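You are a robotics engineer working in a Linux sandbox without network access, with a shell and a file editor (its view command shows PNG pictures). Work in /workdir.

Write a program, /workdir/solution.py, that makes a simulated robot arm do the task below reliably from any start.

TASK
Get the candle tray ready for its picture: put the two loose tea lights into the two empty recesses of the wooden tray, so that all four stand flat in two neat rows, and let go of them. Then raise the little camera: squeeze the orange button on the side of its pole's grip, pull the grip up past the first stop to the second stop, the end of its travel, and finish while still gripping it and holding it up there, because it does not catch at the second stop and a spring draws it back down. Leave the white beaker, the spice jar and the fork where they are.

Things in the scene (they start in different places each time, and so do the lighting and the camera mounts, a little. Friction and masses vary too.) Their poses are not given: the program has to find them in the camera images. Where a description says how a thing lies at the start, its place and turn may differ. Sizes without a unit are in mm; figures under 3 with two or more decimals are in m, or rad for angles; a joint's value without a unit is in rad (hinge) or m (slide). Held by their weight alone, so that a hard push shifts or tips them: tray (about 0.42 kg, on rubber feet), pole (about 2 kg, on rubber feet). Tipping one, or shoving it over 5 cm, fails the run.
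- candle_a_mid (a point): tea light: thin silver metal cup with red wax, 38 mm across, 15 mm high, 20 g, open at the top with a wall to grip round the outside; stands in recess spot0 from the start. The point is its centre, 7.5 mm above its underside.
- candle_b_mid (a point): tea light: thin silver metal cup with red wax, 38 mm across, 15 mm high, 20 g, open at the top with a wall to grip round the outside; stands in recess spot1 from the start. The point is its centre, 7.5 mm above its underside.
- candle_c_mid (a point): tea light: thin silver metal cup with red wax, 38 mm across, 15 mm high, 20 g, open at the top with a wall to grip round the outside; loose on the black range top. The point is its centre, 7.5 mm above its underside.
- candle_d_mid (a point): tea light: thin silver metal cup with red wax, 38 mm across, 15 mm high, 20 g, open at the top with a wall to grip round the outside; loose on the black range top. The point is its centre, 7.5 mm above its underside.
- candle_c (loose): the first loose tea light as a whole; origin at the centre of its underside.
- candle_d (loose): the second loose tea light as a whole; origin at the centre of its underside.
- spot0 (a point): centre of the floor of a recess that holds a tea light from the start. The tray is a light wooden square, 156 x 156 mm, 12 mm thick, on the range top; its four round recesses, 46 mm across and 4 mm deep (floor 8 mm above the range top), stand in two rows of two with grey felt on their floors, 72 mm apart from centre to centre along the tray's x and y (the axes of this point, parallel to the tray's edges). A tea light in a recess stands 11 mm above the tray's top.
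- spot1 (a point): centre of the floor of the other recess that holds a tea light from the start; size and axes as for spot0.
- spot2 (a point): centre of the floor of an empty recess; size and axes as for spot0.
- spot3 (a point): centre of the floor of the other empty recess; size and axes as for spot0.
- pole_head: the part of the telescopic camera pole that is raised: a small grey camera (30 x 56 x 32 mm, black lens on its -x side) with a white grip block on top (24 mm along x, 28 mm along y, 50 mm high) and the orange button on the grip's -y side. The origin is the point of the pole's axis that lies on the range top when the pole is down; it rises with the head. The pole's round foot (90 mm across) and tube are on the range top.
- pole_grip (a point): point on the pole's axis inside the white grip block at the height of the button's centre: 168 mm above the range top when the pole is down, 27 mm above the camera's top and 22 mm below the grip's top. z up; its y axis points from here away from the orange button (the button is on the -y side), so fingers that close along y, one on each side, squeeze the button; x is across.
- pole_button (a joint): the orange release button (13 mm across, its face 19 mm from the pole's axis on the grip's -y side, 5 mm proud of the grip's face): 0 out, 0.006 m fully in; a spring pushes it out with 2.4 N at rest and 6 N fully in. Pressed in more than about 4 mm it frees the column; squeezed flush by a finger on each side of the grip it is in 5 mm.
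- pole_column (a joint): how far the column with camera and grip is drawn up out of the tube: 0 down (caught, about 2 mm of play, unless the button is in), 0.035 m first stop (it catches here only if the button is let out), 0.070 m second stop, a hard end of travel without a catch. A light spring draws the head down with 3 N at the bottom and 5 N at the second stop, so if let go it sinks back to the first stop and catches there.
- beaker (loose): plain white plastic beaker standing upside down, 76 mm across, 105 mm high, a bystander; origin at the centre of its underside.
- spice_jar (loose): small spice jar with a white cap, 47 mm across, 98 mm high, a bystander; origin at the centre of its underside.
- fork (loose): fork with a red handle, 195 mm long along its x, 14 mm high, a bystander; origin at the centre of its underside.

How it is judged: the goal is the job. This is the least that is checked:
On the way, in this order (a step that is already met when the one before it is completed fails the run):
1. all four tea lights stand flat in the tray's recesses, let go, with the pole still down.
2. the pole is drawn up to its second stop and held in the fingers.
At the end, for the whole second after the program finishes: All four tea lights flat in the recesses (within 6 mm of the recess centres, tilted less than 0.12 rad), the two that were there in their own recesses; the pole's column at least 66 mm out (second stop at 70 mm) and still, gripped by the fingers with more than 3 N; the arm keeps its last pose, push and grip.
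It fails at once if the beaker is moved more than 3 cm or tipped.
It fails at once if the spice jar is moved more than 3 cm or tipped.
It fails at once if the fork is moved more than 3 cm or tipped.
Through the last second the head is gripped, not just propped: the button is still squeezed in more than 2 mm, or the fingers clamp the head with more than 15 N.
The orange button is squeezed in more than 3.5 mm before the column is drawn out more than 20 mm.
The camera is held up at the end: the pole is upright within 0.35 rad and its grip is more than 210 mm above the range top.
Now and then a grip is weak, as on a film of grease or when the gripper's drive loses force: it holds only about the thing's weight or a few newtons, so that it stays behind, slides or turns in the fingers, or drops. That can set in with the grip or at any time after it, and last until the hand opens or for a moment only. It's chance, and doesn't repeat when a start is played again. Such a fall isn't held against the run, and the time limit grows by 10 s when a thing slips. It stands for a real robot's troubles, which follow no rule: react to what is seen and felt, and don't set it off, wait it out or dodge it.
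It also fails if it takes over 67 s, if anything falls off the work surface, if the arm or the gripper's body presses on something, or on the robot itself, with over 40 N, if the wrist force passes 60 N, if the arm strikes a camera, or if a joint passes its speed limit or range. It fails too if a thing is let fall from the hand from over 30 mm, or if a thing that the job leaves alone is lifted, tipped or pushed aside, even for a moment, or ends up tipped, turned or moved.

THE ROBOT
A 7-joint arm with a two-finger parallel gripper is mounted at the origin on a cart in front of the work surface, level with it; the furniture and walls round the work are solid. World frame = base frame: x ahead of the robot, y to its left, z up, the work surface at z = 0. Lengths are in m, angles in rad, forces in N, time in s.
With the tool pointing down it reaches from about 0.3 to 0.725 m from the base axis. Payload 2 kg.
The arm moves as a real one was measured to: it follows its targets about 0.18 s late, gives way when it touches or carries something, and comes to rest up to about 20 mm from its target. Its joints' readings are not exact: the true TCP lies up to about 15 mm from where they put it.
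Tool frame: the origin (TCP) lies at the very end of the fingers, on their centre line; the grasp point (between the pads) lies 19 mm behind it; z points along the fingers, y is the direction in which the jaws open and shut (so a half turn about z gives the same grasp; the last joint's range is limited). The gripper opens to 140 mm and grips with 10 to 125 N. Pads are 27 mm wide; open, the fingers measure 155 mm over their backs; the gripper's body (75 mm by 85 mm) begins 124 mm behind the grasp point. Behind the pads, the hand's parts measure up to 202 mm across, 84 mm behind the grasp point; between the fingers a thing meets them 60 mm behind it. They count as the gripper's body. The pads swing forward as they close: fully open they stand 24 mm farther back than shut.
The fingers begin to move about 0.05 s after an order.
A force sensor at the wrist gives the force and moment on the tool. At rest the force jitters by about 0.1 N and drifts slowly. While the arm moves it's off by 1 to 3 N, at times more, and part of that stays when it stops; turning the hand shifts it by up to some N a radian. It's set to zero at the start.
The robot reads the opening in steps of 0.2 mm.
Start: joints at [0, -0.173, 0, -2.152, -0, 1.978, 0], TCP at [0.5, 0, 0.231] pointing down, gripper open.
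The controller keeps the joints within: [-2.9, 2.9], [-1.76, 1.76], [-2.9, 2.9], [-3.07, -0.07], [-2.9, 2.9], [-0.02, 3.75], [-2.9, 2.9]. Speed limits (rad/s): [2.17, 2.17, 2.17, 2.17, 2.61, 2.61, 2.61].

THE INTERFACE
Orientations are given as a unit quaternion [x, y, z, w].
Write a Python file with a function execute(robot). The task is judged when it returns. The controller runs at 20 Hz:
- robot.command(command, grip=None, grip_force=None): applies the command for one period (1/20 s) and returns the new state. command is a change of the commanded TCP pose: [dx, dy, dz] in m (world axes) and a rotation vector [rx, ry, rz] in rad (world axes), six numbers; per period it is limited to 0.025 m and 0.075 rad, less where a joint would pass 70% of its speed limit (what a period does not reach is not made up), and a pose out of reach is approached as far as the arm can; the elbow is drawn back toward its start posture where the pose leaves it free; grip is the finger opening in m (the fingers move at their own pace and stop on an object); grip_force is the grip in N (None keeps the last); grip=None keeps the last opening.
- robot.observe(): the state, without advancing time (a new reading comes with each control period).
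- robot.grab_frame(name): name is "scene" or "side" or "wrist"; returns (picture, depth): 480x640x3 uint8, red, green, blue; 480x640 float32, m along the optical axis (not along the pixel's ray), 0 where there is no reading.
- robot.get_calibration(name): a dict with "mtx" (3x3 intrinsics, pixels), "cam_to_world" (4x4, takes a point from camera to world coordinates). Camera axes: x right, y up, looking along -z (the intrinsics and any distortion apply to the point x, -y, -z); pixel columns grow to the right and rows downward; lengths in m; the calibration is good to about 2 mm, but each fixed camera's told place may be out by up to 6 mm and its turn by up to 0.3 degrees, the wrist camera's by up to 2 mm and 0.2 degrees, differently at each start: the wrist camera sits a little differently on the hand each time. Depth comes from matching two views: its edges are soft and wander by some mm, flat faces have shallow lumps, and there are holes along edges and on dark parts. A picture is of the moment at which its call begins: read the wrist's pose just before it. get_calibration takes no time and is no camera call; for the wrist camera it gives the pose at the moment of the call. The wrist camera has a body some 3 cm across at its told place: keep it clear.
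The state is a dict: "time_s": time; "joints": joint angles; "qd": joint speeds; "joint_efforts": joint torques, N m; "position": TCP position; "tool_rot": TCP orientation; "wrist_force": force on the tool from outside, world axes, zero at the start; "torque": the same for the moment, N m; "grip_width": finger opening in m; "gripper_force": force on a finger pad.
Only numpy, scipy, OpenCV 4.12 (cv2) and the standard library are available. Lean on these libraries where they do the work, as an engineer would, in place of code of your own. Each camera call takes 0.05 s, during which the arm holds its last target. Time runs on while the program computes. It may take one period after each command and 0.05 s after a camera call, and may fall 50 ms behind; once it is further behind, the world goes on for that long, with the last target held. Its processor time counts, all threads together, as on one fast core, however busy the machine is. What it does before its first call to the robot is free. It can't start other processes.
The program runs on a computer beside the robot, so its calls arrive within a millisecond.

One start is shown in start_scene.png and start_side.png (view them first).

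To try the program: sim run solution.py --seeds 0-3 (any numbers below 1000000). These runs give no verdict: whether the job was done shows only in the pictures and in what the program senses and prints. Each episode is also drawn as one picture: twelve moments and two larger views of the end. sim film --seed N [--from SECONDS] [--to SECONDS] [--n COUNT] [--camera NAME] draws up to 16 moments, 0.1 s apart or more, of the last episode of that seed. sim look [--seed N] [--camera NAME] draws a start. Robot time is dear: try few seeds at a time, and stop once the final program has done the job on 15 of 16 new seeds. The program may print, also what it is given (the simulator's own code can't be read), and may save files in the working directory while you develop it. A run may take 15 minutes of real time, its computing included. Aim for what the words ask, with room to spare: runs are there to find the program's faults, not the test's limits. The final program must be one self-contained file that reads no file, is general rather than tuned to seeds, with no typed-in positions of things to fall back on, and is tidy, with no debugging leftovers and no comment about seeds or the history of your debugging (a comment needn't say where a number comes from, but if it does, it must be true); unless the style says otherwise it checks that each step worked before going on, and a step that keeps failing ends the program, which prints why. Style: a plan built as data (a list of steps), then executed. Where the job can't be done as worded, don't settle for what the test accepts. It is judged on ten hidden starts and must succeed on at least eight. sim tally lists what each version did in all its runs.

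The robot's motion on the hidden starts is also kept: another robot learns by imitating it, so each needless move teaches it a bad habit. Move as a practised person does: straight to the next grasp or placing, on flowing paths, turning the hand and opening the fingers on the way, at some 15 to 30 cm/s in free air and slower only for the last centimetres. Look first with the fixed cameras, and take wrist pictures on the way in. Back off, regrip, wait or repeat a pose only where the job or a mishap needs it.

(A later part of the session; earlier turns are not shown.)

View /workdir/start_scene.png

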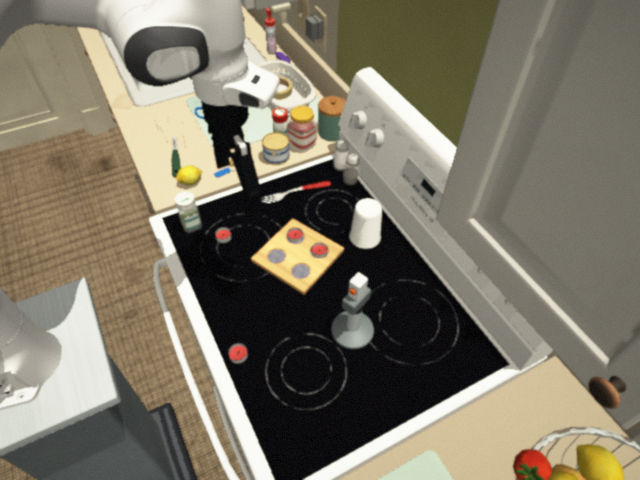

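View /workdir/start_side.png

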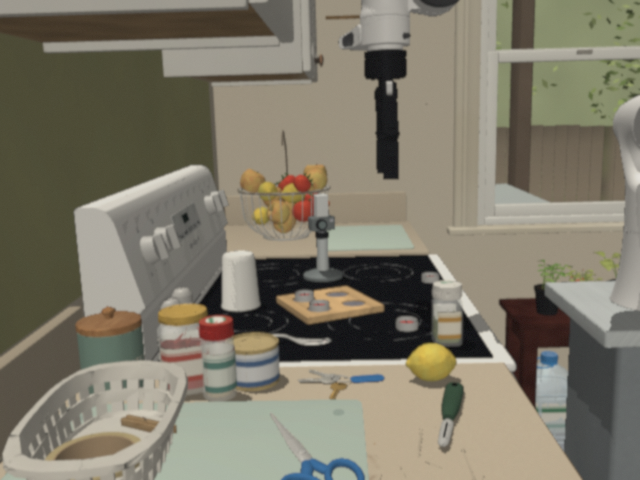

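```bash
cd /workdir; mkdir -p exp; cat > exp1.py <<'E'
import numpy as np, pickle
from scipy.spatial.transform import Rotation as R
def execute(robot):
    log=[];pics=[]
    s=robot.observe(); cmd=np.r_[s['position'],0.]
    def step(t,grip=None):
        nonlocal cmd
        d=t-cmd; s=robot.command([*d[:3],0,0,d[3]],grip=grip); cmd=t.copy(); log.append((cmd.copy(),s))
    def move(t,T,hold=.7,grip=None):
        a=cmd.copy();t=np.array(t,float);n=int(T*20)
        for i in range(1,n+1):
            u=i/n; step(a+(t-a)*(10*u**3-15*u**4+6*u**5),grip)
        for i in range(int(hold*20)): step(t,grip)
    def pic(tag):
        s=robot.observe();c=robot.get_calibration('wrist');pics.append((tag,s,c,robot.grab_frame('wrist'),robot.get_calibration('scene'),robot.grab_frame('scene')))
    pic('start')
    move([.46,.19,.10,0],1.3,grip=.06);pic('a')
    move([.46,.19,.04,0],.8,grip=.038);pic('b')
    move([.46,.19,.04,0],.1,grip=0.0);pic('closed')
    for ax in range(3):
        for sg in (1,-1,):
            t=cmd.copy();t[ax]+=sg*.02
            a=cmd.copy()
            for i in range(1,21): step(a+(t-a)*i/20)
            for i in range(5): step(t)
    move([.56,.17,.10,0],1.,grip=.06);pic('c')
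    move([.56,.17,.10,1.2],1.5);pic('d')
    move([.50,.0,.08,0],1.5);pic('tray')
    move([.50,.0,.24,0],1.,hold=0)
    move([.55,-.17,.25,-1.3],1.6);pic('pole')
    move([.55,-.17,.25,-0.0],1.6);pic('pole2')
    move([.55,-.17,.25,1.6],1.9);pic('pole3')
    move([.42,-.33,.25,0],2.);pic('far')
    pickle.dump((log,pics),open('/workdir/exp/e1.pkl','wb'))
E
sim run exp1.py --seeds 0; python3 - <<'E'
import pickle,numpy as np,cv2
from scipy.spatial.transform import Rotation as R
np.set_printoptions(suppress=True,precision=1,linewidth=200)
log,pics=pickle.load(open('exp/e1.pkl','rb'))
R0=R.from_quat([1,0,0,0])
for c,s in log[::2]:
    e=(R.from_quat(s['tool_rot'])*(R.from_rotvec([0,0,c[3]])*R0).inv()).as_rotvec()
    print('%.2f'%s['time_s'],c*1000,(s['position']-c[:3])*1000,e*1000,s['wrist_force'],round(s['grip_width']*1000,1))
ims=[p[3][0][...,::-1] for p in pics]
while len(ims)%3: ims.append(ims[0]*0)
cv2.imwrite('v.png',np.vstack([np.hstack(ims[i:i+3]) for i in range(0,len(ims),3)]))
E
python3 -c "import matplotlib; print('mpl')"
```

View /workdir/v.png

```text
seed 0: ran (31.2 s)
  peaks (forces smoothed over 0.04 s; joint_speed as a share of its limit): {'wrist_N': 1.88, 'joint_speed': 0.57}
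seed 0 drawn, picture: /workdir/pics/film_15_0.png
1 run
0.15 [500.    0.1 230.2   0. ] [ 0.  -0.1  0.1] [-0.   1.7 -0. ] [-0.   0.1 -0. ] 140.0
0.25 [499.5   2.4 228.6   0. ] [ 0.5 -2.5  1.7] [-0.   1.7 -0. ] [-0.1 -0.1 -0.3] 117.6
0.35 [497.9   9.9 223.5   0. ] [ 2.  -9.9  6.7] [-0.   1.9  0.1] [0.1 0.2 0.1] 92.7
0.45 [495.   23.7 214.    0. ] [  3.7 -22.7  14.8] [-0.3  4.8  2.2] [ 0.4 -0.9  0.8] 67.6
0.55 [490.8  43.6 200.4   0. ] [  4.7 -37.   23.8] [-1.8 11.2  8.9] [-0.1 -1.2  0. ] 59.9
0.65 [485.7  68.  183.6   0. ] [  7.5 -48.4  31.7] [-3.7 12.3 12. ] [-0.2 -0.6  0.9] 59.9
0.75 [480.   95.  165.1   0. ] [ 10.1 -54.1  36.5] [-5.  11.4 14. ] [-1.3 -1.9  1.4] 59.9
0.85 [474.3 122.  146.6   0. ] [ 11.2 -54.4  37.8] [-6.6 10.3 16. ] [ 0.3 -1.5  0.5] 59.9
0.95 [469.2 146.4 129.9   0. ] [ 10.3 -50.2  35.5] [-8.6  9.6 18.3] [-0.6 -0.7 -0.8] 59.9
1.05 [465.  166.3 116.3   0. ] [  7.7 -42.3  30.3] [-10.3   9.3  20.2] [-0.3  0.8 -0.1] 59.9
1.15 [462.1 180.1 106.8   0. ] [  4.1 -31.8  22.8] [-10.1  10.1  21.1] [ 0.1  1.  -0.7] 59.9
1.25 [460.5 187.6 101.7   0. ] [  0.2 -20.1  14.2] [-8.4 12.4 21.3] [-0.8  1.2 -0.8] 59.9
1.35 [460.  189.9 100.1   0. ] [-2.7 -9.7  6.3] [-6.6 15.3 20.8] [-0.8  1.6 -1.7] 59.9
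1.45 [460. 190. 100.   0.] [-4.2 -3.5  0.9] [-5.3 17.8 20.2] [-0.3  0.4 -0.7] 59.9
1.55 [460. 190. 100.   0.] [-4.6 -1.9 -1.1] [-4.9 19.  19.5] [-0.2  0.4 -0.5] 59.9
1.65 [460. 190. 100.   0.] [-4.4 -2.3 -1.2] [-4.7 18.8 18.5] [-0.   0.4 -0.1] 59.9
1.75 [460. 190. 100.   0.] [-4.  -2.9 -1.2] [-4.5 18.6 17.1] [ 0.1  0.2 -0.3] 59.9
1.85 [460. 190. 100.   0.] [-3.9 -3.2 -1.1] [-4.4 18.6 16.2] [ 0.1  0.2 -0.4] 59.9
1.95 [460. 190. 100.   0.] [-3.9 -3.2 -1.1] [-4.2 18.7 16.2] [ 0.1  0.1 -0.2] 59.9
2.05 [460. 190. 100.   0.] [-3.9 -3.1 -1.2] [-4.1 18.7 16.4] [ 0.1  0.1 -0.4] 59.9
2.25 [460.  190.   99.9   0. ] [-4.  -2.9 -1. ] [-3.8 18.8 16.8] [-0.1  0.2 -0.3] 59.9
2.35 [460.  190.   97.1   0. ] [-4.  -2.8  1.8] [-3.7 18.8 16.9] [-0.1  0.1 -0.3] 39.3
2.45 [460.  190.   89.2   0. ] [-3.8 -2.7  9.7] [-3.4 18.2 16.7] [-0.3  0.3 -0.2] 38.1
2.55 [460. 190.  77.   0.] [-2.9 -2.3 20.6] [-1.8 15.4 16.5] [-0.1  0.1  0.6] 38.1
2.65 [460. 190.  63.   0.] [-2.2 -1.7 28.7] [ 0.8 12.  15.9] [0.2 0.1 0.9] 38.1
2.75 [460.  190.   50.8   0. ] [-2.4 -1.1 30. ] [ 3.7 10.7 14.8] [ 0.2  0.7 -0.1] 38.1
2.85 [460.  190.   42.9   0. ] [-3.2 -0.6 23.8] [ 6.2 12.5 13.5] [ 0.1 -0.6  0.3] 38.1
2.95 [460.  190.   40.1   0. ] [-4.1 -0.5 13.1] [ 6.7 16.3 13. ] [ 0.2  0.1 -0.3] 38.1
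3.05 [460. 190.  40.   0.] [-4.7 -0.6  3.3] [ 6.2 20.8 12.7] [ 0.1 -0.2 -0.4] 38.1
3.15 [460. 190.  40.   0.] [-5.  -0.6 -1.6] [ 5.9 23.8 12.5] [ 0.1 -0.  -1.1] 38.1
3.25 [460. 190.  40.   0.] [-5.1 -0.7 -2.5] [ 5.6 24.4 12.5] [-0.  -0.1  0.3] 38.1
3.35 [460. 190.  40.   0.] [-4.9 -0.5 -2.5] [ 5.5 23.6 12.9] [-0.1 -0.   0. ] 38.1
3.45 [460. 190.  40.   0.] [-4.9 -0.4 -2.5] [ 5.3 23.4 13.1] [-0.1  0.1 -0. ] 38.1
3.55 [460. 190.  40.   0.] [-4.9 -0.4 -2.5] [ 5.1 23.3 13.3] [-0.1 -0.  -0.1] 38.1
3.65 [460. 190.  40.   0.] [-4.8 -0.5 -2.5] [ 4.8 23.1 13.2] [-0.2  0.1 -0.1] 38.1
3.85 [460. 190.  40.   0.] [-4.8 -0.6 -2.5] [ 4.3 23.  13.3] [-0.2  0.  -0.1] 38.1
3.95 [460. 190.  40.   0.] [-4.8 -0.6 -2.5] [ 4.2 23.  13.4] [-0.2  0.1 -0.1] 15.7
4.05 [460. 190.  40.   0.] [-4.7 -0.7 -2.5] [ 4.1 22.9 13.2] [-0.2  0.  -0.1] 0.2
4.15 [460. 190.  40.   0.] [-4.8 -0.8 -2.5] [ 3.9 22.8 13.3] [-0.3  0.2  0. ] 0.0
4.25 [460. 190.  40.   0.] [-4.7 -0.8 -2.5] [ 3.6 22.7 13.3] [-0.1  0.1 -0. ] 0.0
4.35 [460. 190.  40.   0.] [-4.7 -0.9 -2.6] [ 3.4 22.7 13.3] [-0.1 -0.  -0.1] 0.0
4.45 [460. 190.  40.   0.] [-4.7 -0.9 -2.6] [ 3.2 22.5 13.3] [-0.1  0.2 -0.1] 0.0
4.55 [460. 190.  40.   0.] [-4.6 -0.9 -2.5] [ 3.  22.4 13.5] [-0.1  0.2 -0. ] 0.0
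4.75 [461. 190.  40.   0.] [-5.6 -1.  -2.6] [ 2.7 22.4 13.5] [-0.1 -0.  -0. ] 0.0
4.85 [463. 190.  40.   0.] [-7.6 -1.1 -2.6] [ 2.6 22.2 13.4] [-0.2 -0.  -0.2] 0.0
4.95 [465. 190.  40.   0.] [-9.2 -1.3 -2.5] [ 2.7 21.5 12.8] [-0.1  0.3 -0.1] 0.0
5.05 [467. 190.  40.   0.] [-10.7  -1.9  -2.5] [ 2.8 20.9 11.4] [-0.3  0.  -0.2] 0.0
5.15 [469. 190.  40.   0.] [-11.7  -2.3  -2. ] [ 3.  19.5 10. ] [-0.8 -0.1 -0.6] 0.0
5.25 [471. 190.  40.   0.] [-12.   -2.5  -1. ] [ 3.8 17.2  8.5] [-0.3 -0.6  0. ] 0.0
5.35 [473. 190.  40.   0.] [-12.1  -2.5  -0. ] [ 4.6 14.6  7.2] [-0.1  0.2  0.2] 0.0
5.45 [475. 190.  40.   0.] [-12.   -2.3   0.6] [ 5.4 12.6  6. ] [-0.3 -0.   0.1] 0.0
5.55 [477. 190.  40.   0.] [-12.   -2.2   0.7] [ 5.9 11.2  4.8] [-0.1  0.1  0.4] 0.0
5.65 [479. 190.  40.   0.] [-11.8  -2.    0.6] [ 6.4 10.3  3.5] [-0.4  0.1  0.1] 0.0
5.75 [480. 190.  40.   0.] [-10.6  -1.8   0.3] [6.7 9.6 2.2] [ 0.  -0.2  0. ] 0.0
5.85 [480. 190.  40.   0.] [-8.5 -1.6  0.1] [7.1 8.8 1. ] [ 0.1  0.  -0.2] 0.0
5.95 [480. 190.  40.   0.] [-7.3 -1.5 -0.3] [7.2 8.6 0.3] [ 0.4 -0.  -0. ] 0.0
6.05 [478. 190.  40.   0.] [-4.9 -1.4 -0.6] [7.  8.9 0.3] [ 0.  0. -0.] 0.0
6.15 [476. 190.  40.   0.] [-3.  -1.2 -0.7] [6.9 9.  0.8] [-0.   0.  -0.1] 0.0
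6.25 [474. 190.  40.   0.] [-1.2 -0.6 -0.7] [6.8 9.  1.9] [-0.2 -0.  -0.1] 0.0
6.35 [472. 190.  40.   0.] [ 0.5  0.  -0.7] [6.7 9.  3.5] [-0.1  0.1  0.1] 0.0
6.45 [470. 190.  40.   0.] [ 2.2  0.7 -0.7] [6.7 9.  4.9] [-0.   0.2 -0.1] 0.0
6.55 [468. 190.  40.   0.] [ 3.9  1.3 -0.8] [6.5 9.1 6.3] [-0.2 -0.1 -0. ] 0.0
6.65 [466. 190.  40.   0.] [ 4.8  1.6 -1.4] [ 5.9 10.5  7.6] [ 0.2  0.  -0.1] 0.0
6.75 [464. 190.  40.   0.] [ 5.2  1.6 -2.3] [ 5.  12.8  8.9] [0.1 0.1 0.1] 0.0
6.85 [462. 190.  40.   0.] [ 5.3  1.6 -3.5] [ 3.8 15.6 10.1] [0.3 0.1 0.2] 0.0
6.95 [460. 190.  40.   0.] [ 5.5  1.5 -4.6] [ 2.7 18.2 11.5] [-0.2  0.2  0.2] 0.0
7.05 [460. 190.  40.   0.] [ 3.6  1.5 -5.5] [ 1.7 20.6 12.8] [-0.1 -0.2  0. ] 0.0
7.15 [460. 190.  40.   0.] [ 2.2  1.4 -6. ] [ 1.  22.  13.7] [-0.2  0.3  0. ] 0.0
7.25 [460. 191.  40.   0.] [ 1.6  0.3 -5.8] [ 0.8 22.  14.2] [-0.2  0.3 -0.3] 0.0
7.35 [460. 193.  40.   0.] [ 1.6 -1.6 -5.5] [ 0.9 21.5 14.3] [0.2 0.1 0.1] 0.0
7.45 [460. 195.  40.   0.] [ 1.4 -3.  -5.4] [ 0.9 21.2 14.8] [ 0.1  0.1 -0.1] 0.0
7.55 [460. 197.  40.   0.] [ 0.8 -3.5 -5.4] [ 0.8 21.2 15.1] [ 0.3  0.1 -0.1] 0.0
7.65 [460. 199.  40.   0.] [ 0.  -3.7 -5.4] [ 0.7 21.2 15.2] [-0.2 -0.1 -0.2] 0.0
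7.75 [460. 201.  40.   0.] [-0.8 -3.8 -5.4] [ 0.6 21.3 15.4] [-0.2  0.2 -0.1] 0.0
7.85 [460. 203.  40.   0.] [-1.5 -4.1 -5.4] [ 0.6 21.2 15.4] [ 0.1  0.1 -0. ] 0.0
7.95 [460. 205.  40.   0.] [-2.2 -4.5 -5.4] [ 0.5 21.2 15.3] [-0.1  0.1 -0.1] 0.0
8.05 [460. 207.  40.   0.] [-2.9 -4.9 -5.4] [ 0.4 21.2 15.2] [-0.   0.3 -0.3] 0.0
8.15 [460. 209.  40.   0.] [-3.6 -5.4 -5.4] [ 0.4 21.2 15. ] [-0.3 -0.  -0.1] 0.0
8.25 [460. 210.  40.   0.] [-4.3 -4.8 -5.4] [ 0.3 21.2 14.9] [-0.  -0.3  0. ] 0.0
8.35 [460. 210.  40.   0.] [-5.  -3.2 -5.4] [ 0.2 21.2 15.1] [-0.4 -0.3  0.3] 0.0
8.45 [460. 210.  40.   0.] [-5.4 -2.4 -5.4] [ 0.2 21.3 15.3] [-0.3  0.1  0.1] 0.0
8.55 [460. 208.  40.   0.] [-5.5 -0.1 -5.4] [ 0.2 21.2 15.5] [-0.3  0.1 -0.1] 0.0
8.65 [460. 206.  40.   0.] [-5.4  1.6 -5.4] [ 0.1 21.2 14.9] [-0.1 -0.3 -0.2] 0.0
8.75 [460. 204.  40.   0.] [-5.   2.6 -5.4] [-0.1 21.2 13. ] [ 0.1  0.2 -0. ] 0.0
8.85 [460. 202.  40.   0.] [-4.3  3.2 -5.4] [-0.4 21.1  9.9] [-0.3  0.3 -0.3] 0.0
8.95 [460. 200.  40.   0.] [-3.6  3.6 -5.4] [-0.6 20.9  6.7] [-0.6 -0.1 -0.2] 0.0
9.05 [460. 198.  40.   0.] [-3.   4.1 -5.4] [-0.9 20.8  3.6] [-0.4 -0.3 -0.1] 0.0
9.15 [460. 196.  40.   0.] [-2.3  4.7 -5.4] [-1.2 20.6  0.7] [ 0.1  0.1 -0.1] 0.0
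9.25 [460. 194.  40.   0.] [-1.7  5.3 -5.4] [-1.5 20.5 -2.2] [-0.1  0.1  0.1] 0.0
9.35 [460. 192.  40.   0.] [-1.1  5.9 -5.4] [-1.7 20.4 -5. ] [ 0.2  0.1 -0.1] 0.0
9.45 [460. 190.  40.   0.] [-0.5  6.6 -5.4] [-2.  20.3 -7.7] [-0.   0.2 -0. ] 0.0
9.55 [460. 190.  40.   0.] [ 0.   5.2 -5.4] [ -2.2  20.2 -10.5] [ 0.2  0.  -0.3] 0.0
9.65 [460. 190.  40.   0.] [ 0.5  4.2 -5.4] [ -2.4  20.  -12.7] [ 0.2 -0.3 -0. ] 0.0
9.75 [460. 190.  41.   0.] [ 0.6  3.9 -6.4] [ -2.4  20.  -13.3] [-0.1 -0.2 -0.1] 0.0
9.85 [460. 190.  43.   0.] [ 0.7  3.9 -8.3] [ -2.4  19.8 -13.2] [ 0.1 -0.1 -0.1] 0.0
9.95 [460. 190.  45.   0.] [ 1.   4.  -9.6] [ -1.8  18.5 -13.2] [-0.1  0.1 -0.2] 0.0
10.05 [460. 190.  47.   0.] [  1.9   4.3 -10.1] [ -0.7  15.8 -13.3] [-0.2  0.3 -0.4] 0.0
10.15 [460. 190.  49.   0.] [  2.9   4.8 -10.2] [  0.7  12.3 -13.2] [ 0.1  0.5 -0.4] 0.0
10.25 [460. 190.  51.   0.] [  4.    5.2 -10.1] [  2.3   8.5 -13.3] [-0.5  0.1 -0.1] 0.0
10.35 [460. 190.  53.   0.] [  5.1   5.7 -10.1] [  3.9   4.8 -13.2] [ 0.  -0.3 -0.3] 0.0
10.45 [460. 190.  55.   0.] [  6.    6.  -10.2] [  5.2   1.4 -13.3] [-0.1  0.3 -0.4] 0.0
10.55 [460. 190.  57.   0.] [  6.9   6.4 -10.4] [  6.6  -1.9 -13.2] [0.2 0.  0. ] 0.0
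10.65 [460. 190.  59.   0.] [  7.7   6.7 -10.7] [  7.8  -4.8 -13.3] [ 0.3 -0.2  0.2] 0.0
10.75 [460. 190.  60.   0.] [ 7.9  6.8 -9.9] [  8.2  -6.  -13.2] [-0.1 -0.2  0.1] 0.0
10.85 [460. 190.  60.   0.] [ 7.8  6.7 -8.2] [  8.4  -6.4 -13.2] [-0.1 -0.1 -0.1] 0.0
10.95 [460. 190.  60.   0.] [ 7.8  6.7 -6.9] [  8.6  -7.  -13.2] [ 0.2 -0.  -0. ] 0.0
11.05 [460. 190.  58.   0.] [ 7.9  6.8 -4.4] [  8.8  -7.5 -13.1] [ 0.2  0.1 -0. ] 0.0
11.15 [460. 190.  56.   0.] [ 7.5  6.6 -2.6] [  8.6  -6.9 -13.2] [-0.   0.1 -0.2] 0.0
11.25 [460. 190.  54.   0.] [ 6.5  6.2 -1.4] [  7.8  -5.1 -13.2] [ 0.1  0.1 -0. ] 0.0
11.35 [460. 190.  52.   0.] [ 5.1  5.6 -0.4] [  6.9  -2.8 -13.1] [-0.2 -0.  -0.1] 0.0
11.45 [460. 190.  50.   0.] [3.7 5.  0.6] [  5.8  -0.5 -13.2] [-0.  -0.1 -0.4] 0.0
11.55 [460. 190.  48.   0.] [2.4 4.5 1.6] [  4.9   1.7 -13.2] [ 0.1  0.2 -0.1] 0.0
11.65 [460. 190.  46.   0.] [1.2 4.  2.7] [  4.    3.8 -13.1] [0.2 0.1 0.3] 0.0
11.75 [460. 190.  44.   0.] [-0.1  3.4  3.8] [  3.1   5.9 -13.2] [ 0.3 -0.3  0.1] 0.0
11.85 [460. 190.  42.   0.] [-1.3  2.9  4.8] [  2.1   8.2 -13.2] [ 0.  -0.2  0.2] 0.0
11.95 [460. 190.  40.   0.] [-2.3  2.4  5.4] [  1.   10.9 -13.3] [ 0.7 -0.1 -0.2] 0.0
12.05 [460. 190.  40.   0.] [-3.3  2.   3.8] [ -0.3  14.1 -13.4] [ 0.   0.1 -0.5] 0.0
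12.15 [460. 190.  40.   0.] [-4.1  1.6  2.3] [ -1.4  16.7 -13.5] [ 0.4 -0.  -0.3] 0.0
12.25 [460.1 190.   40.1   0. ] [-4.5  1.5  1.4] [ -1.9  17.9 -13.5] [ 0.2  0.3 -0.2] 0.0
12.35 [462.7 189.5  41.6   0. ] [-7.1  2.  -0.4] [ -2.   18.2 -13.6] [ 0.1  0.2 -0.2] 22.3
12.45 [470.4 187.9  46.2   0. ] [-14.7   3.3  -5. ] [ -2.   18.1 -14.1] [-0.3  0.4  0.2] 47.4
12.55 [483.5 185.3  54.1   0. ] [-26.4   4.9 -12.3] [ -1.6  16.5 -14.8] [-0.8  0.6 -0.5] 59.9
12.65 [500.7 181.9  64.4   0. ] [-35.9   7.5 -18.4] [  2.2   6.3 -14.1] [-1.1  0.4 -0.6] 59.9
12.75 [519.3 178.1  75.6   0. ] [-40.1   9.7 -21.4] [  7.3  -8.1 -13.1] [-1.8 -0.1  0.1] 59.9
12.85 [536.5 174.7  85.9   0. ] [-40.5   9.4 -20.6] [  8.6 -14.  -12.8] [-1.1  0.2 -0.2] 59.9
12.95 [549.6 172.1  93.8   0. ] [-35.2   7.2 -16.2] [  8.4 -17.2 -13.3] [ 0.  -0.7  0.9] 59.9
13.05 [557.3 170.5  98.4   0. ] [-25.4   4.2  -9.9] [  7.7 -19.6 -13.9] [ 0.7 -0.7  0.8] 59.9
13.15 [559.9 170.   99.9   0. ] [-14.    1.5  -4. ] [  6.9 -20.9 -14.7] [ 1.4 -0.6  0.6] 59.9
13.25 [560. 170. 100.   0.] [-5.2  0.2 -0.9] [  6.1 -20.9 -15. ] [ 0.8 -0.1  0.5] 59.9
13.35 [560. 170. 100.   0.] [-1.2  0.4 -1. ] [  5.3 -19.8 -14.8] [ 0.6 -0.1  0.4] 59.9
13.45 [560. 170. 100.   0.] [-0.2  0.7 -2.5] [  4.6 -18.1 -14.8] [-0.1  0.5  0.3] 59.9
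13.55 [560. 170. 100.   0.] [-0.2  0.7 -3.6] [  4.  -16.6 -14.8] [-0.2  0.5 -0.2] 59.9
13.65 [560. 170. 100.   0.] [-0.2  0.7 -3.8] [  3.9 -16.3 -14.8] [-0.2  0.3  0. ] 59.9
13.75 [560. 170. 100.   0.] [-0.1  0.7 -3.7] [  3.9 -16.3 -14.8] [-0.2  0.1  0.1] 59.9
13.85 [560. 170. 100.   0.] [-0.   0.7 -3.6] [  3.9 -16.4 -14.8] [-0.   0.   0.1] 59.9
14.05 [560.  170.  100.    0.4] [-0.   0.7 -3.5] [  3.9 -16.4 -15.2] [-0.2  0.2  0. ] 59.9
14.15 [560.  170.  100.   10.3] [-0.   0.8 -3.5] [  4.  -16.4 -25. ] [-0.1  0.4  0.1] 59.9
14.25 [560.  170.  100.   42.6] [-0.   0.8 -3.5] [  4.3 -16.4 -53.4] [-0.1  0.1  0.1] 59.9
14.35 [560.  170.  100.  104.1] [-0.   0.7 -3.5] [  4.6 -16.2 -97.7] [-0.1  0.   0. ] 59.9
14.45 [560.  170.  100.  195.7] [-0.1  0.8 -3.5] [   5.2  -15.9 -150.2] [-0.4  0.1 -0.2] 59.9
14.55 [560.  170.  100.  313.9] [-0.2  1.2 -3.6] [   6.5  -15.4 -202.1] [-0.5  0.1 -0.2] 59.9
14.65 [560.  170.  100.  451.8] [-0.3  1.5 -3.6] [   8.3  -14.6 -246.5] [-1.4 -0.2  0.2] 59.9
14.75 [560. 170. 100. 600.] [-0.4  1.9 -3.6] [  10.4  -13.5 -277.4] [-1.9 -0.2  0.2] 59.9
14.85 [560.  170.  100.  748.2] [-0.6  2.2 -3.6] [  12.4  -12.4 -291.3] [-3.1  0.  -0.5] 59.9
14.95 [560.  170.  100.  886.1] [-0.8  2.6 -3.6] [  14.4  -11.2 -286.6] [-3.7 -0.6 -0.1] 59.9
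15.05 [ 560.   170.   100.  1004.3] [-1.   2.9 -3.6] [  15.8  -10.3 -263.3] [-4.5 -1.2  0.7] 59.9
15.15 [ 560.   170.   100.  1095.9] [-1.2  2.9 -3.6] [  16.2   -9.9 -224.3] [-5.4 -0.6 -0. ] 59.9
15.25 [ 560.   170.   100.  1157.4] [-1.4  2.9 -3.6] [  16.    -9.7 -174.7] [-5.  -1.2 -0.1] 59.9
15.35 [ 560.   170.   100.  1189.7] [-1.5  2.9 -3.6] [  15.7   -9.8 -121.3] [-5.3 -2.3 -0.5] 59.9
15.45 [ 560.   170.   100.  1199.6] [-1.7  2.9 -3.7] [ 15.1  -9.8 -73.4] [-5.5 -1.8  0.3] 59.9
15.55 [ 560.  170.  100. 1200.] [-1.7  2.9 -3.7] [ 14.5 -10.  -41.9] [-5.9 -2.7 -0.2] 59.9
15.65 [ 560.  170.  100. 1200.] [-1.8  2.9 -3.7] [ 14.1 -10.1 -28.2] [-5.4 -2.7 -0.2] 59.9
15.75 [ 560.  170.  100. 1200.] [-1.8  2.9 -3.7] [ 13.9 -10.  -22.9] [-5.5 -2.5 -0.2] 59.9
15.85 [ 560.  170.  100. 1200.] [-1.8  2.8 -3.7] [ 13.9 -10.1 -20.8] [-5.7 -2.3  0. ] 59.9
15.95 [ 560.  170.  100. 1200.] [-1.8  2.9 -3.7] [ 13.9 -10.1 -19.9] [-5.7 -2.2 -0.1] 59.9
16.05 [ 560.  170.  100. 1200.] [-1.8  2.9 -3.7] [ 14.  -10.1 -19.6] [-5.8 -2.3 -0.1] 59.9
16.15 [ 560.  170.  100. 1200.] [-1.8  2.9 -3.7] [ 14.  -10.1 -19.3] [-5.7 -2.4 -0.1] 59.9
16.35 [ 560.   169.9  100.  1199.6] [-1.8  2.9 -3.7] [ 13.9 -10.1 -18.5] [-5.7 -2.3 -0. ] 59.9
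16.45 [ 559.5  168.5   99.8 1189.7] [-1.3  4.3 -3.5] [ 13.9 -10.2  -8.7] [-5.8 -2.3 -0.1] 59.9
16.55 [ 557.9  164.    99.3 1157.4] [ 0.4  8.9 -3. ] [ 13.7 -10.4  23.6] [-5.9 -2.  -0. ] 59.9
16.65 [ 554.8  155.3   98.3 1095.9] [ 3.7 16.2 -2. ] [ 12.8 -10.6  82.5] [-6.1 -1.6  0. ] 59.9
16.75 [ 550.2  142.3   96.7 1004.3] [ 9.4 24.3 -0.7] [ 10.7 -10.6 147. ] [-6.  -1.3  0.6] 59.9
16.85 [544.3 125.5  94.8 886.1] [15.6 31.7 -0.7] [  6.7  -7.2 204.2] [-4.9 -1.4  0.8] 59.9
16.95 [537.4 106.   92.5 748.2] [19.6 37.  -2.3] [  1.3   2.2 251. ] [-4.7 -1.4 -0.2] 59.9
17.05 [530.  85.  90. 600.] [21.  39.3 -3.6] [ -3.6  14.4 282.9] [-3.7 -1.3  0.4] 59.9
17.15 [522.6  64.   87.5 451.8] [20.9 38.6 -3.7] [ -6.8  24.1 296.7] [-4.2  0.8  1.1] 59.9
17.25 [515.7  44.5  85.2 313.9] [20.6 35.3 -3. ] [ -8.3  27.1 290.8] [-3.3 -0.5  0.6] 59.9
17.35 [509.8  27.7  83.3 195.7] [18.8 29.9 -2.5] [ -8.5  27.5 266.3] [-2.7 -0.5 -0.8] 59.9
17.45 [505.2  14.7  81.7 104.1] [15.7 22.8 -2.4] [ -7.8  27.3 226. ] [-2.3 -0.5 -1.1] 59.9
17.55 [502.1   6.   80.7  42.6] [11.7 15.1 -2.7] [ -6.7  26.8 175.1] [-1.4  0.5 -1.3] 59.9
17.65 [500.5   1.5  80.2  10.3] [ 7.5  7.6 -3.3] [ -5.7  26.4 120.9] [-0.8  0.2 -0.7] 59.9
17.75 [500.    0.1  80.    0.4] [ 3.9  1.6 -3.8] [-4.9 25.9 72.7] [-0.9 -0.6 -0.3] 59.9
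17.85 [500.   0.  80.   0.] [ 1.5 -1.8 -4.1] [-4.4 25.4 41.3] [-0.2  0.1 -0.3] 59.9
17.95 [500.   0.  80.   0.] [ 0.5 -2.6 -4.2] [-4.2 24.9 27.8] [-0.3  0.4  0.1] 59.9
18.05 [500.   0.  80.   0.] [ 0.3 -2.6 -4.1] [-4.1 24.6 22.7] [-0.   0.1  0.1] 59.9
18.15 [500.   0.  80.   0.] [ 0.3 -2.6 -4.2] [-4.1 24.5 20.7] [0.1 0.2 0. ] 59.9
18.25 [500.   0.  80.   0.] [ 0.3 -2.6 -4.2] [-4.1 24.4 20. ] [-0.   0.1  0. ] 59.9
18.35 [500.   0.  80.   0.] [ 0.4 -2.6 -4.2] [-4.  24.4 19.7] [0.1 0.1 0. ] 59.9
18.45 [500.   0.  80.   0.] [ 0.4 -2.5 -4.2] [-3.9 24.4 19.7] [-0.   0.1 -0.1] 59.9
18.65 [500.    0.   80.2   0. ] [ 0.4 -2.5 -4.4] [-3.7 24.4 19.5] [ 0.1  0.2 -0.1] 59.9
18.75 [500.    0.   84.3   0. ] [ 0.4 -2.6 -8.4] [-3.6 24.4 19.4] [0.  0.1 0. ] 59.9
18.85 [500.    0.   96.6   0. ] [  0.6  -2.5 -20.3] [-3.4 23.4 19.4] [-0.1  0.3 -0.6] 59.9
18.95 [500.    0.  117.6   0. ] [  2.2  -2.2 -38.1] [-2.8 17.  19.2] [-0.1  0.4 -1.5] 59.9
19.05 [500.    0.  145.1   0. ] [  4.6  -1.5 -56.7] [-1.1  6.6 18.9] [-0.3 -0.3 -1.7] 59.9
19.15 [500.    0.  174.9   0. ] [  4.3  -0.5 -68.5] [ 1.8  6.2 18.6] [-0.9 -0.8 -1.5] 59.9
19.25 [500.    0.  202.4   0. ] [  4.5   0.6 -68.5] [ 5.3  6.1 18.4] [-1.8  0.  -0.9] 59.9
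19.35 [500.    0.  223.4   0. ] [  4.9   1.5 -57.1] [ 8.7  2.  18.2] [ 0.1 -0.5 -1.4] 59.9
19.45 [500.    0.  235.7   0. ] [  4.8   2.  -38.4] [11.4 -4.9 18. ] [-0.8  1.   1.4] 59.9
19.55 [500.    0.  239.8   0. ] [  4.2   2.2 -18.7] [ 13.2 -12.4  17.9] [-0.2 -0.1  1.2] 59.9
19.65 [500.   -0.  240.   -0.4] [ 3.9  2.3 -5.3] [ 13.9 -17.8  18.2] [-0.4  0.6  2. ] 59.9
19.75 [500.4  -1.2 240.1  -9.3] [ 3.6  3.4 -1.5] [ 13.7 -19.6  26.9] [-0.1  0.1  1. ] 59.9
19.85 [501.5  -5.1 240.3 -38.7] [ 2.1  6.9 -2. ] [ 13.  -18.4  52.9] [-0.4  0.2 -0.2] 59.9
19.95 [503.7 -12.5 240.7 -95.3] [-0.2 12.8 -2.9] [ 12.4 -17.7  94.2] [-0.2  0.2  0.3] 59.9
20.05 [ 507.   -23.7  241.4 -180.9] [-3.6 20.  -4.1] [ 11.8 -17.1 144.4] [-0.2  0.3 -0.6] 59.9
20.15 [ 511.3  -38.3  242.3 -293.2] [-7.2 27.3 -5.1] [ 10.9 -17.3 195.8] [ 0.4 -0.1  0.4] 59.9
20.25 [ 516.4  -55.8  243.3 -426.8] [-9.8 33.6 -5.4] [  9.3 -19.5 241.7] [ 0.4  0.4 -0.1] 59.9
20.35 [ 522.1  -75.1  244.4 -574. ] [-11.2  38.3  -5.3] [  7.3 -22.7 276.6] [ 0.9  0.2 -0.2] 59.9
20.45 [ 527.9  -94.9  245.6 -726. ] [-12.2  40.4  -5.2] [  5.6 -24.5 296.8] [ 1.4  0.4 -0. ] 59.9
20.55 [ 533.6 -114.2  246.7 -873.2] [-12.5  39.6  -5. ] [  4.  -25.3 300.8] [ 2.5 -1.5 -0.1] 59.9
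20.65 [  538.7  -131.7   247.7 -1006.8] [-12.3  36.2  -5. ] [  2.1 -25.  287.7] [ 3.8 -2.7 -0.3] 59.9
20.75 [  543.   -146.3   248.6 -1119.1] [-11.5  30.8  -5. ] [ -0.2 -23.8 258.7] [ 2.6 -3.  -1.2] 59.9
20.85 [  546.3  -157.5   249.3 -1204.7] [-10.   23.9  -5. ] [ -2.7 -22.  217. ] [ 4.5 -4.2  0.9] 59.9
20.95 [  548.5  -164.9   249.7 -1261.3] [-7.9 16.2 -5.1] [ -5.  -19.7 167.5] [ 3.7 -5.1  0.4] 59.9
21.05 [  549.6  -168.8   249.9 -1290.7] [-5.6  8.7 -5.2] [ -6.9 -17.5 116.4] [ 4.1 -5.   0. ] 59.9
21.15 [  550.   -170.    250.  -1299.6] [-3.2  2.5 -5.3] [ -8.3 -15.5  71.8] [ 5.1 -4.8  0.3] 59.9
21.25 [  550.  -170.   250. -1300.] [-1.5 -1.3 -5.4] [ -9.1 -14.1  42.9] [ 5.2 -5.1  0.1] 59.9
21.35 [  550.  -170.   250. -1300.] [-0.5 -2.6 -5.4] [ -9.4 -13.3  30.4] [ 4.6 -4.9  0.1] 59.9
21.45 [  550.  -170.   250. -1300.] [-0.1 -2.9 -5.1] [ -9.5 -12.9  25.7] [ 4.7 -4.7 -0. ] 59.9
21.55 [  550.  -170.   250. -1300.] [-0.1 -2.9 -4.9] [ -9.5 -12.9  23.7] [ 4.3 -4.4 -0. ] 59.9
21.65 [  550.  -170.   250. -1300.] [-0.  -2.9 -4.7] [ -9.4 -13.   23.1] [ 4.6 -4.5 -0.1] 59.9
21.75 [  550.  -170.   250. -1300.] [-0.  -2.9 -4.6] [ -9.3 -13.   22.8] [ 4.5 -4.4 -0.2] 59.9
21.85 [  550.  -170.   250. -1300.] [-0.1 -2.8 -4.7] [ -9.1 -13.   22.7] [ 4.7 -4.7 -0.1] 59.9
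22.05 [  550.   -170.    250.  -1299.6] [-0.  -2.8 -4.7] [ -8.8 -13.1  22.1] [ 4.5 -4.6 -0. ] 59.9
22.15 [  550.   -170.    250.  -1290.7] [-0.  -2.8 -4.7] [ -8.7 -13.1  13.2] [ 4.4 -4.6 -0.1] 59.9
22.25 [  550.   -170.    250.  -1261.3] [ 0.  -2.7 -4.7] [ -8.4 -13.3 -16. ] [ 4.4 -4.8 -0.1] 59.9
22.35 [  550.   -170.    250.  -1204.7] [ 0.2 -2.1 -4.7] [ -7.9 -13.5 -70.8] [ 4.4 -4.5 -0.2] 59.9
22.45 [  550.   -170.    250.  -1119.1] [ 0.5 -1.1 -4.7] [  -7.3  -13.9 -131. ] [ 4.5 -4.3  0. ] 59.9
22.55 [  550.   -170.    250.  -1006.8] [ 0.7 -0.5 -4.7] [  -6.8  -14.1 -185.5] [ 4.3 -4.5 -0.5] 59.9
22.65 [ 550.  -170.   250.  -873.2] [ 0.7 -0.5 -4.7] [  -6.3  -14.3 -232.2] [ 3.7 -4.   0.2] 59.9
22.75 [ 550. -170.  250. -726.] [ 0.6 -0.9 -4.7] [  -5.9  -14.5 -267.4] [ 3.8 -3.1  0.5] 59.9
22.85 [ 550. -170.  250. -574.] [ 0.5 -1.3 -4.6] [  -5.6  -14.6 -287.9] [ 4.4 -2.3 -0.4] 59.9
22.95 [ 550.  -170.   250.  -426.8] [ 0.5 -1.5 -4.6] [  -5.4  -14.8 -292.4] [ 2.6 -1.5 -0.1] 59.9
23.05 [ 550.  -170.   250.  -293.2] [ 0.5 -1.6 -4.5] [  -5.4  -14.9 -279.8] [ 1.9 -1.7  0.9] 59.9
23.15 [ 550.  -170.   250.  -180.9] [ 0.6 -1.5 -4.5] [  -5.4  -14.8 -251.1] [ 2.  -0.3  0.2] 59.9
23.25 [ 550.  -170.   250.   -95.3] [ 0.6 -1.4 -4.5] [  -5.5  -14.7 -209.7] [ 1.5 -0.5  0.4] 59.9
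23.35 [ 550.  -170.   250.   -38.7] [ 0.6 -1.3 -4.6] [  -5.7  -14.6 -160.2] [1.2 0.1 0.1] 59.9
23.45 [ 550.  -170.   250.    -9.3] [ 0.7 -1.2 -4.6] [  -6.   -14.4 -109. ] [0.2 0.  0.2] 59.9
23.55 [ 550.  -170.   250.    -0.4] [ 0.7 -1.1 -4.5] [ -6.3 -14.3 -64.4] [ 0.7  0.2 -0. ] 59.9
23.65 [ 550. -170.  250.   -0.] [ 0.8 -0.8 -4.6] [ -6.3 -14.2 -35.4] [-0.2 -0.2 -0.2] 59.9
23.75 [ 550. -170.  250.   -0.] [ 0.8 -0.6 -4.5] [ -6.4 -14.2 -22.8] [-0.2  0.1  0. ] 59.9
23.85 [ 550. -170.  250.   -0.] [ 0.9 -0.4 -4.6] [ -6.4 -14.2 -18.1] [0.1 0.1 0. ] 59.9
23.95 [ 550. -170.  250.   -0.] [ 0.9 -0.3 -4.6] [ -6.3 -14.2 -16.3] [ 0.2  0.  -0.1] 59.9
24.05 [ 550. -170.  250.   -0.] [ 0.9 -0.3 -4.6] [ -6.3 -14.2 -15.7] [ 0.   0.1 -0.2] 59.9
24.15 [ 550. -170.  250.   -0.] [ 0.9 -0.3 -4.6] [ -6.3 -14.2 -15.4] [ 0.1  0.  -0. ] 59.9
24.25 [ 550. -170.  250.   -0.] [ 0.9 -0.3 -4.6] [ -6.2 -14.3 -15.3] [ 0.1  0.1 -0. ] 59.9
24.45 [ 550.  -170.   250.     0.3] [ 0.9 -0.3 -4.6] [ -6.1 -14.3 -15.6] [ 0.1 -0.  -0.2] 59.9
24.55 [ 550. -170.  250.    7.] [ 0.9 -0.3 -4.6] [ -6.  -14.3 -22.2] [ 0.1 -0.  -0.2] 59.9
24.65 [ 550.  -170.   250.    29.6] [ 0.9 -0.2 -4.5] [ -5.9 -14.4 -41.9] [-0.2  0.1  0.1] 59.9
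24.75 [ 550.  -170.   250.    74.4] [ 1.  -0.2 -4.6] [ -5.6 -14.5 -74.7] [-0.4 -0.1 -0.2] 59.9
24.85 [ 550.  -170.   250.   144.2] [ 1.  -0.2 -4.6] [  -5.3  -14.6 -116. ] [-0.1  0.1 -0.3] 59.9
24.95 [ 550.  -170.   250.   239.1] [ 0.9 -0.3 -4.6] [  -4.9  -14.7 -161.4] [-0.5  0.3 -0.2] 59.9
25.05 [ 550.  -170.   250.   356.9] [ 0.9 -0.4 -4.6] [  -4.5  -14.7 -205.9] [-0.8  0.1 -0.3] 59.9
25.15 [ 550.  -170.   250.   493.4] [ 0.7 -0.5 -4.6] [  -4.   -14.5 -245.6] [-1.8 -0.4  0.1] 59.9
25.25 [ 550.  -170.   250.   643.3] [ 0.6 -0.5 -4.6] [  -3.6  -14.4 -277.2] [-1.4 -1.2  0.3] 59.9
25.35 [ 550. -170.  250.  800.] [ 0.4 -0.7 -4.7] [  -3.4  -14.  -298.8] [-4.  -0.4  0.1] 59.9
25.45 [ 550.  -170.   250.   956.7] [ 0.2 -0.7 -4.7] [  -3.1  -13.5 -311.3] [-3.9 -0.3 -0.3] 59.9
25.55 [ 550.  -170.   250.  1106.6] [-0.1 -0.7 -4.8] [  -2.9  -12.8 -313.4] [-3.9 -1.2 -0.6] 59.9
25.65 [ 550.  -170.   250.  1243.1] [-0.3 -0.7 -4.9] [  -2.8  -12.2 -301.3] [-5.1 -1.4 -0.3] 59.9
25.75 [ 550.  -170.   250.  1360.9] [-0.5 -0.6 -4.9] [  -2.7  -11.4 -275.6] [-6.2 -1.7  0.9] 59.9
25.85 [ 550.  -170.   250.  1455.8] [-0.8 -0.5 -5. ] [  -2.7  -10.7 -239.5] [-5.8 -3.1  0.1] 59.9
25.95 [ 550.  -170.   250.  1525.6] [-1.  -0.4 -5.1] [  -2.7  -10.  -196.7] [-6.  -3.1  0.4] 59.9
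26.05 [ 550.  -170.   250.  1570.4] [-1.1 -0.2 -5.1] [  -2.8   -9.4 -150.9] [-6.9 -4.1 -0. ] 59.9
26.15 [ 550. -170.  250. 1593.] [-1.2 -0.1 -5.2] [  -2.9   -9.  -107.1] [-6.3 -4.5 -0.4] 59.9
26.25 [ 550.  -170.   250.  1599.7] [-1.2  0.1 -5.2] [ -2.9  -8.7 -70.6] [-6.8 -4.5 -0. ] 59.9
26.35 [ 550. -170.  250. 1600.] [-1.2  0.3 -5.2] [ -2.9  -8.5 -47.7] [-6.6 -4.6 -0.3] 59.9
26.45 [ 550. -170.  250. 1600.] [-1.2  0.4 -5.2] [ -3.   -8.4 -37.8] [-6.8 -4.6 -0.2] 59.9
26.55 [ 550. -170.  250. 1600.] [-1.2  0.5 -5.2] [ -3.   -8.5 -34.1] [-6.8 -4.6 -0.4] 59.9
26.65 [ 550. -170.  250. 1600.] [-1.2  0.6 -5.2] [ -3.   -8.4 -32.7] [-6.8 -4.6 -0.3] 59.9
26.75 [ 550. -170.  250. 1600.] [-1.2  0.6 -5.2] [ -3.   -8.4 -32.2] [-6.8 -4.6 -0.3] 59.9
26.85 [ 550. -170.  250. 1600.] [-1.2  0.6 -5.2] [ -3.   -8.4 -32. ] [-7.  -4.5 -0.2] 59.9
26.95 [ 550. -170.  250. 1600.] [-1.2  0.6 -5.2] [ -3.   -8.4 -31.9] [-6.9 -4.7 -0.3] 59.9
27.15 [ 550.  -170.   250.  1599.8] [-1.2  0.6 -5.2] [ -3.   -8.4 -31.6] [-6.8 -4.6 -0.2] 59.9
27.25 [ 549.5 -170.6  250.  1594. ] [-0.7  1.2 -5.2] [ -3.   -8.4 -25.9] [-6.7 -4.7 -0.3] 59.9
27.35 [ 547.9 -172.6  250.  1574.3] [ 0.9  3.1 -5.2] [-3.1 -8.3 -6.3] [-6.7 -4.5 -0.3] 59.9
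27.45 [ 544.7 -176.5  250.  1535.2] [ 3.7  6.2 -5.2] [-3.1 -8.  31.4] [-6.6 -4.2  0.1] 59.9
27.55 [ 539.7 -182.6  250.  1473.7] [ 7.6  9.8 -5.3] [-3.2 -7.3 82.8] [-6.5 -3.6 -0.5] 59.9
27.65 [ 532.9 -191.1  250.  1389.4] [12.6 13.5 -5.4] [ -3.   -6.2 130.7] [-6.8 -3.8  0.2] 59.9
27.75 [ 524.3 -201.6  250.  1283.7] [18.3 16.9 -5.5] [ -2.8  -4.8 174.6] [-6.6 -3.3  0.5] 59.9
27.85 [ 514.2 -214.   250.  1159.7] [24.2 19.3 -5.6] [ -2.5  -3.  213.1] [-6.8 -3.1  0.1] 59.9
27.95 [ 503.  -227.8  250.  1021.6] [29.2 20.7 -5.9] [ -2.2  -1.4 244.8] [-5.7 -3.1  0.1] 59.9
28.05 [ 491.1 -242.5  250.   874.9] [32.  21.4 -6.2] [ -1.3   0.5 267.5] [-5.2 -1.9  0.9] 59.9
28.15 [ 478.9 -257.5  250.   725.1] [32.8 21.6 -6. ] [ -0.    1.9 280.2] [-4.  -1.1 -1.6] 59.9
28.25 [ 467.  -272.2  250.   578.4] [32.1 21.  -5.5] [  1.4   2.4 282. ] [-5.3 -1.4 -0.7] 59.9
28.35 [ 455.8 -286.   250.   440.3] [30.3 19.8 -4.7] [  2.8   2.2 272.8] [-4.4  0.2 -0.3] 59.9
28.45 [ 445.7 -298.4  250.   316.3] [27.5 17.9 -4.1] [  4.3   1.8 253.3] [-4.6 -0.8  0.2] 59.9
28.55 [ 437.1 -308.9  250.   210.6] [24.2 15.3 -3.7] [  5.7   1.5 224.7] [-3.2 -0.6 -0.6] 59.9
28.65 [ 430.3 -317.4  250.   126.3] [20.5 12.  -3.5] [  7.    1.2 188.9] [-1.6 -0.1  0.3] 59.9
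28.75 [ 425.3 -323.5  250.    64.8] [16.6  8.4 -3.5] [  7.9   1.  148.5] [-2.6 -0.5  0.7] 59.9
28.85 [ 422.1 -327.4  250.    25.7] [12.9  4.6 -3.5] [  8.6   1.2 106.6] [-1.3 -0.9 -0.1] 59.9
28.95 [ 420.5 -329.4  250.     6. ] [ 9.7  1.2 -3.6] [ 9.   1.3 67.4] [-0.7  0.5  0.4] 59.9
29.05 [ 420.  -330.   250.     0.2] [ 7.2 -1.6 -3.7] [ 9.2  1.6 35.3] [-0.4  0.1  0.3] 59.9
29.15 [ 420. -330.  250.    0.] [ 5.8 -3.3 -3.8] [ 9.3  1.8 15.2] [ 0.  -0.3  0.1] 59.9
29.25 [ 420. -330.  250.    0.] [ 5.2 -3.9 -3.8] [9.4 1.9 6.6] [-0.3  0.1  0.1] 59.9
29.35 [ 420. -330.  250.    0.] [ 5.1 -4.1 -3.8] [9.4 1.9 3.5] [0.  0.2 0.3] 59.9
29.45 [ 420. -330.  250.    0.] [ 5.  -4.2 -3.8] [9.4 2.  2.2] [-0.1  0.2  0. ] 59.9
29.55 [ 420. -330.  250.    0.] [ 5.  -4.2 -3.8] [9.3 2.1 1.9] [-0.   0.2 -0.1] 59.9
29.65 [ 420. -330.  250.    0.] [ 5.  -4.2 -3.8] [9.1 2.1 1.8] [ 0.   0.2 -0.2] 59.9
29.75 [ 420. -330.  250.    0.] [ 5.  -4.3 -3.8] [8.9 2.2 1.7] [ 0.1  0.3 -0. ] 59.9
Traceback (most recent call last):
  File "<string>", line 1, in <module>
    import matplotlib; print('mpl')
    ^^^^^^^^^^^^^^^^^
ModuleNotFoundError: No module named 'matplotlib'
```

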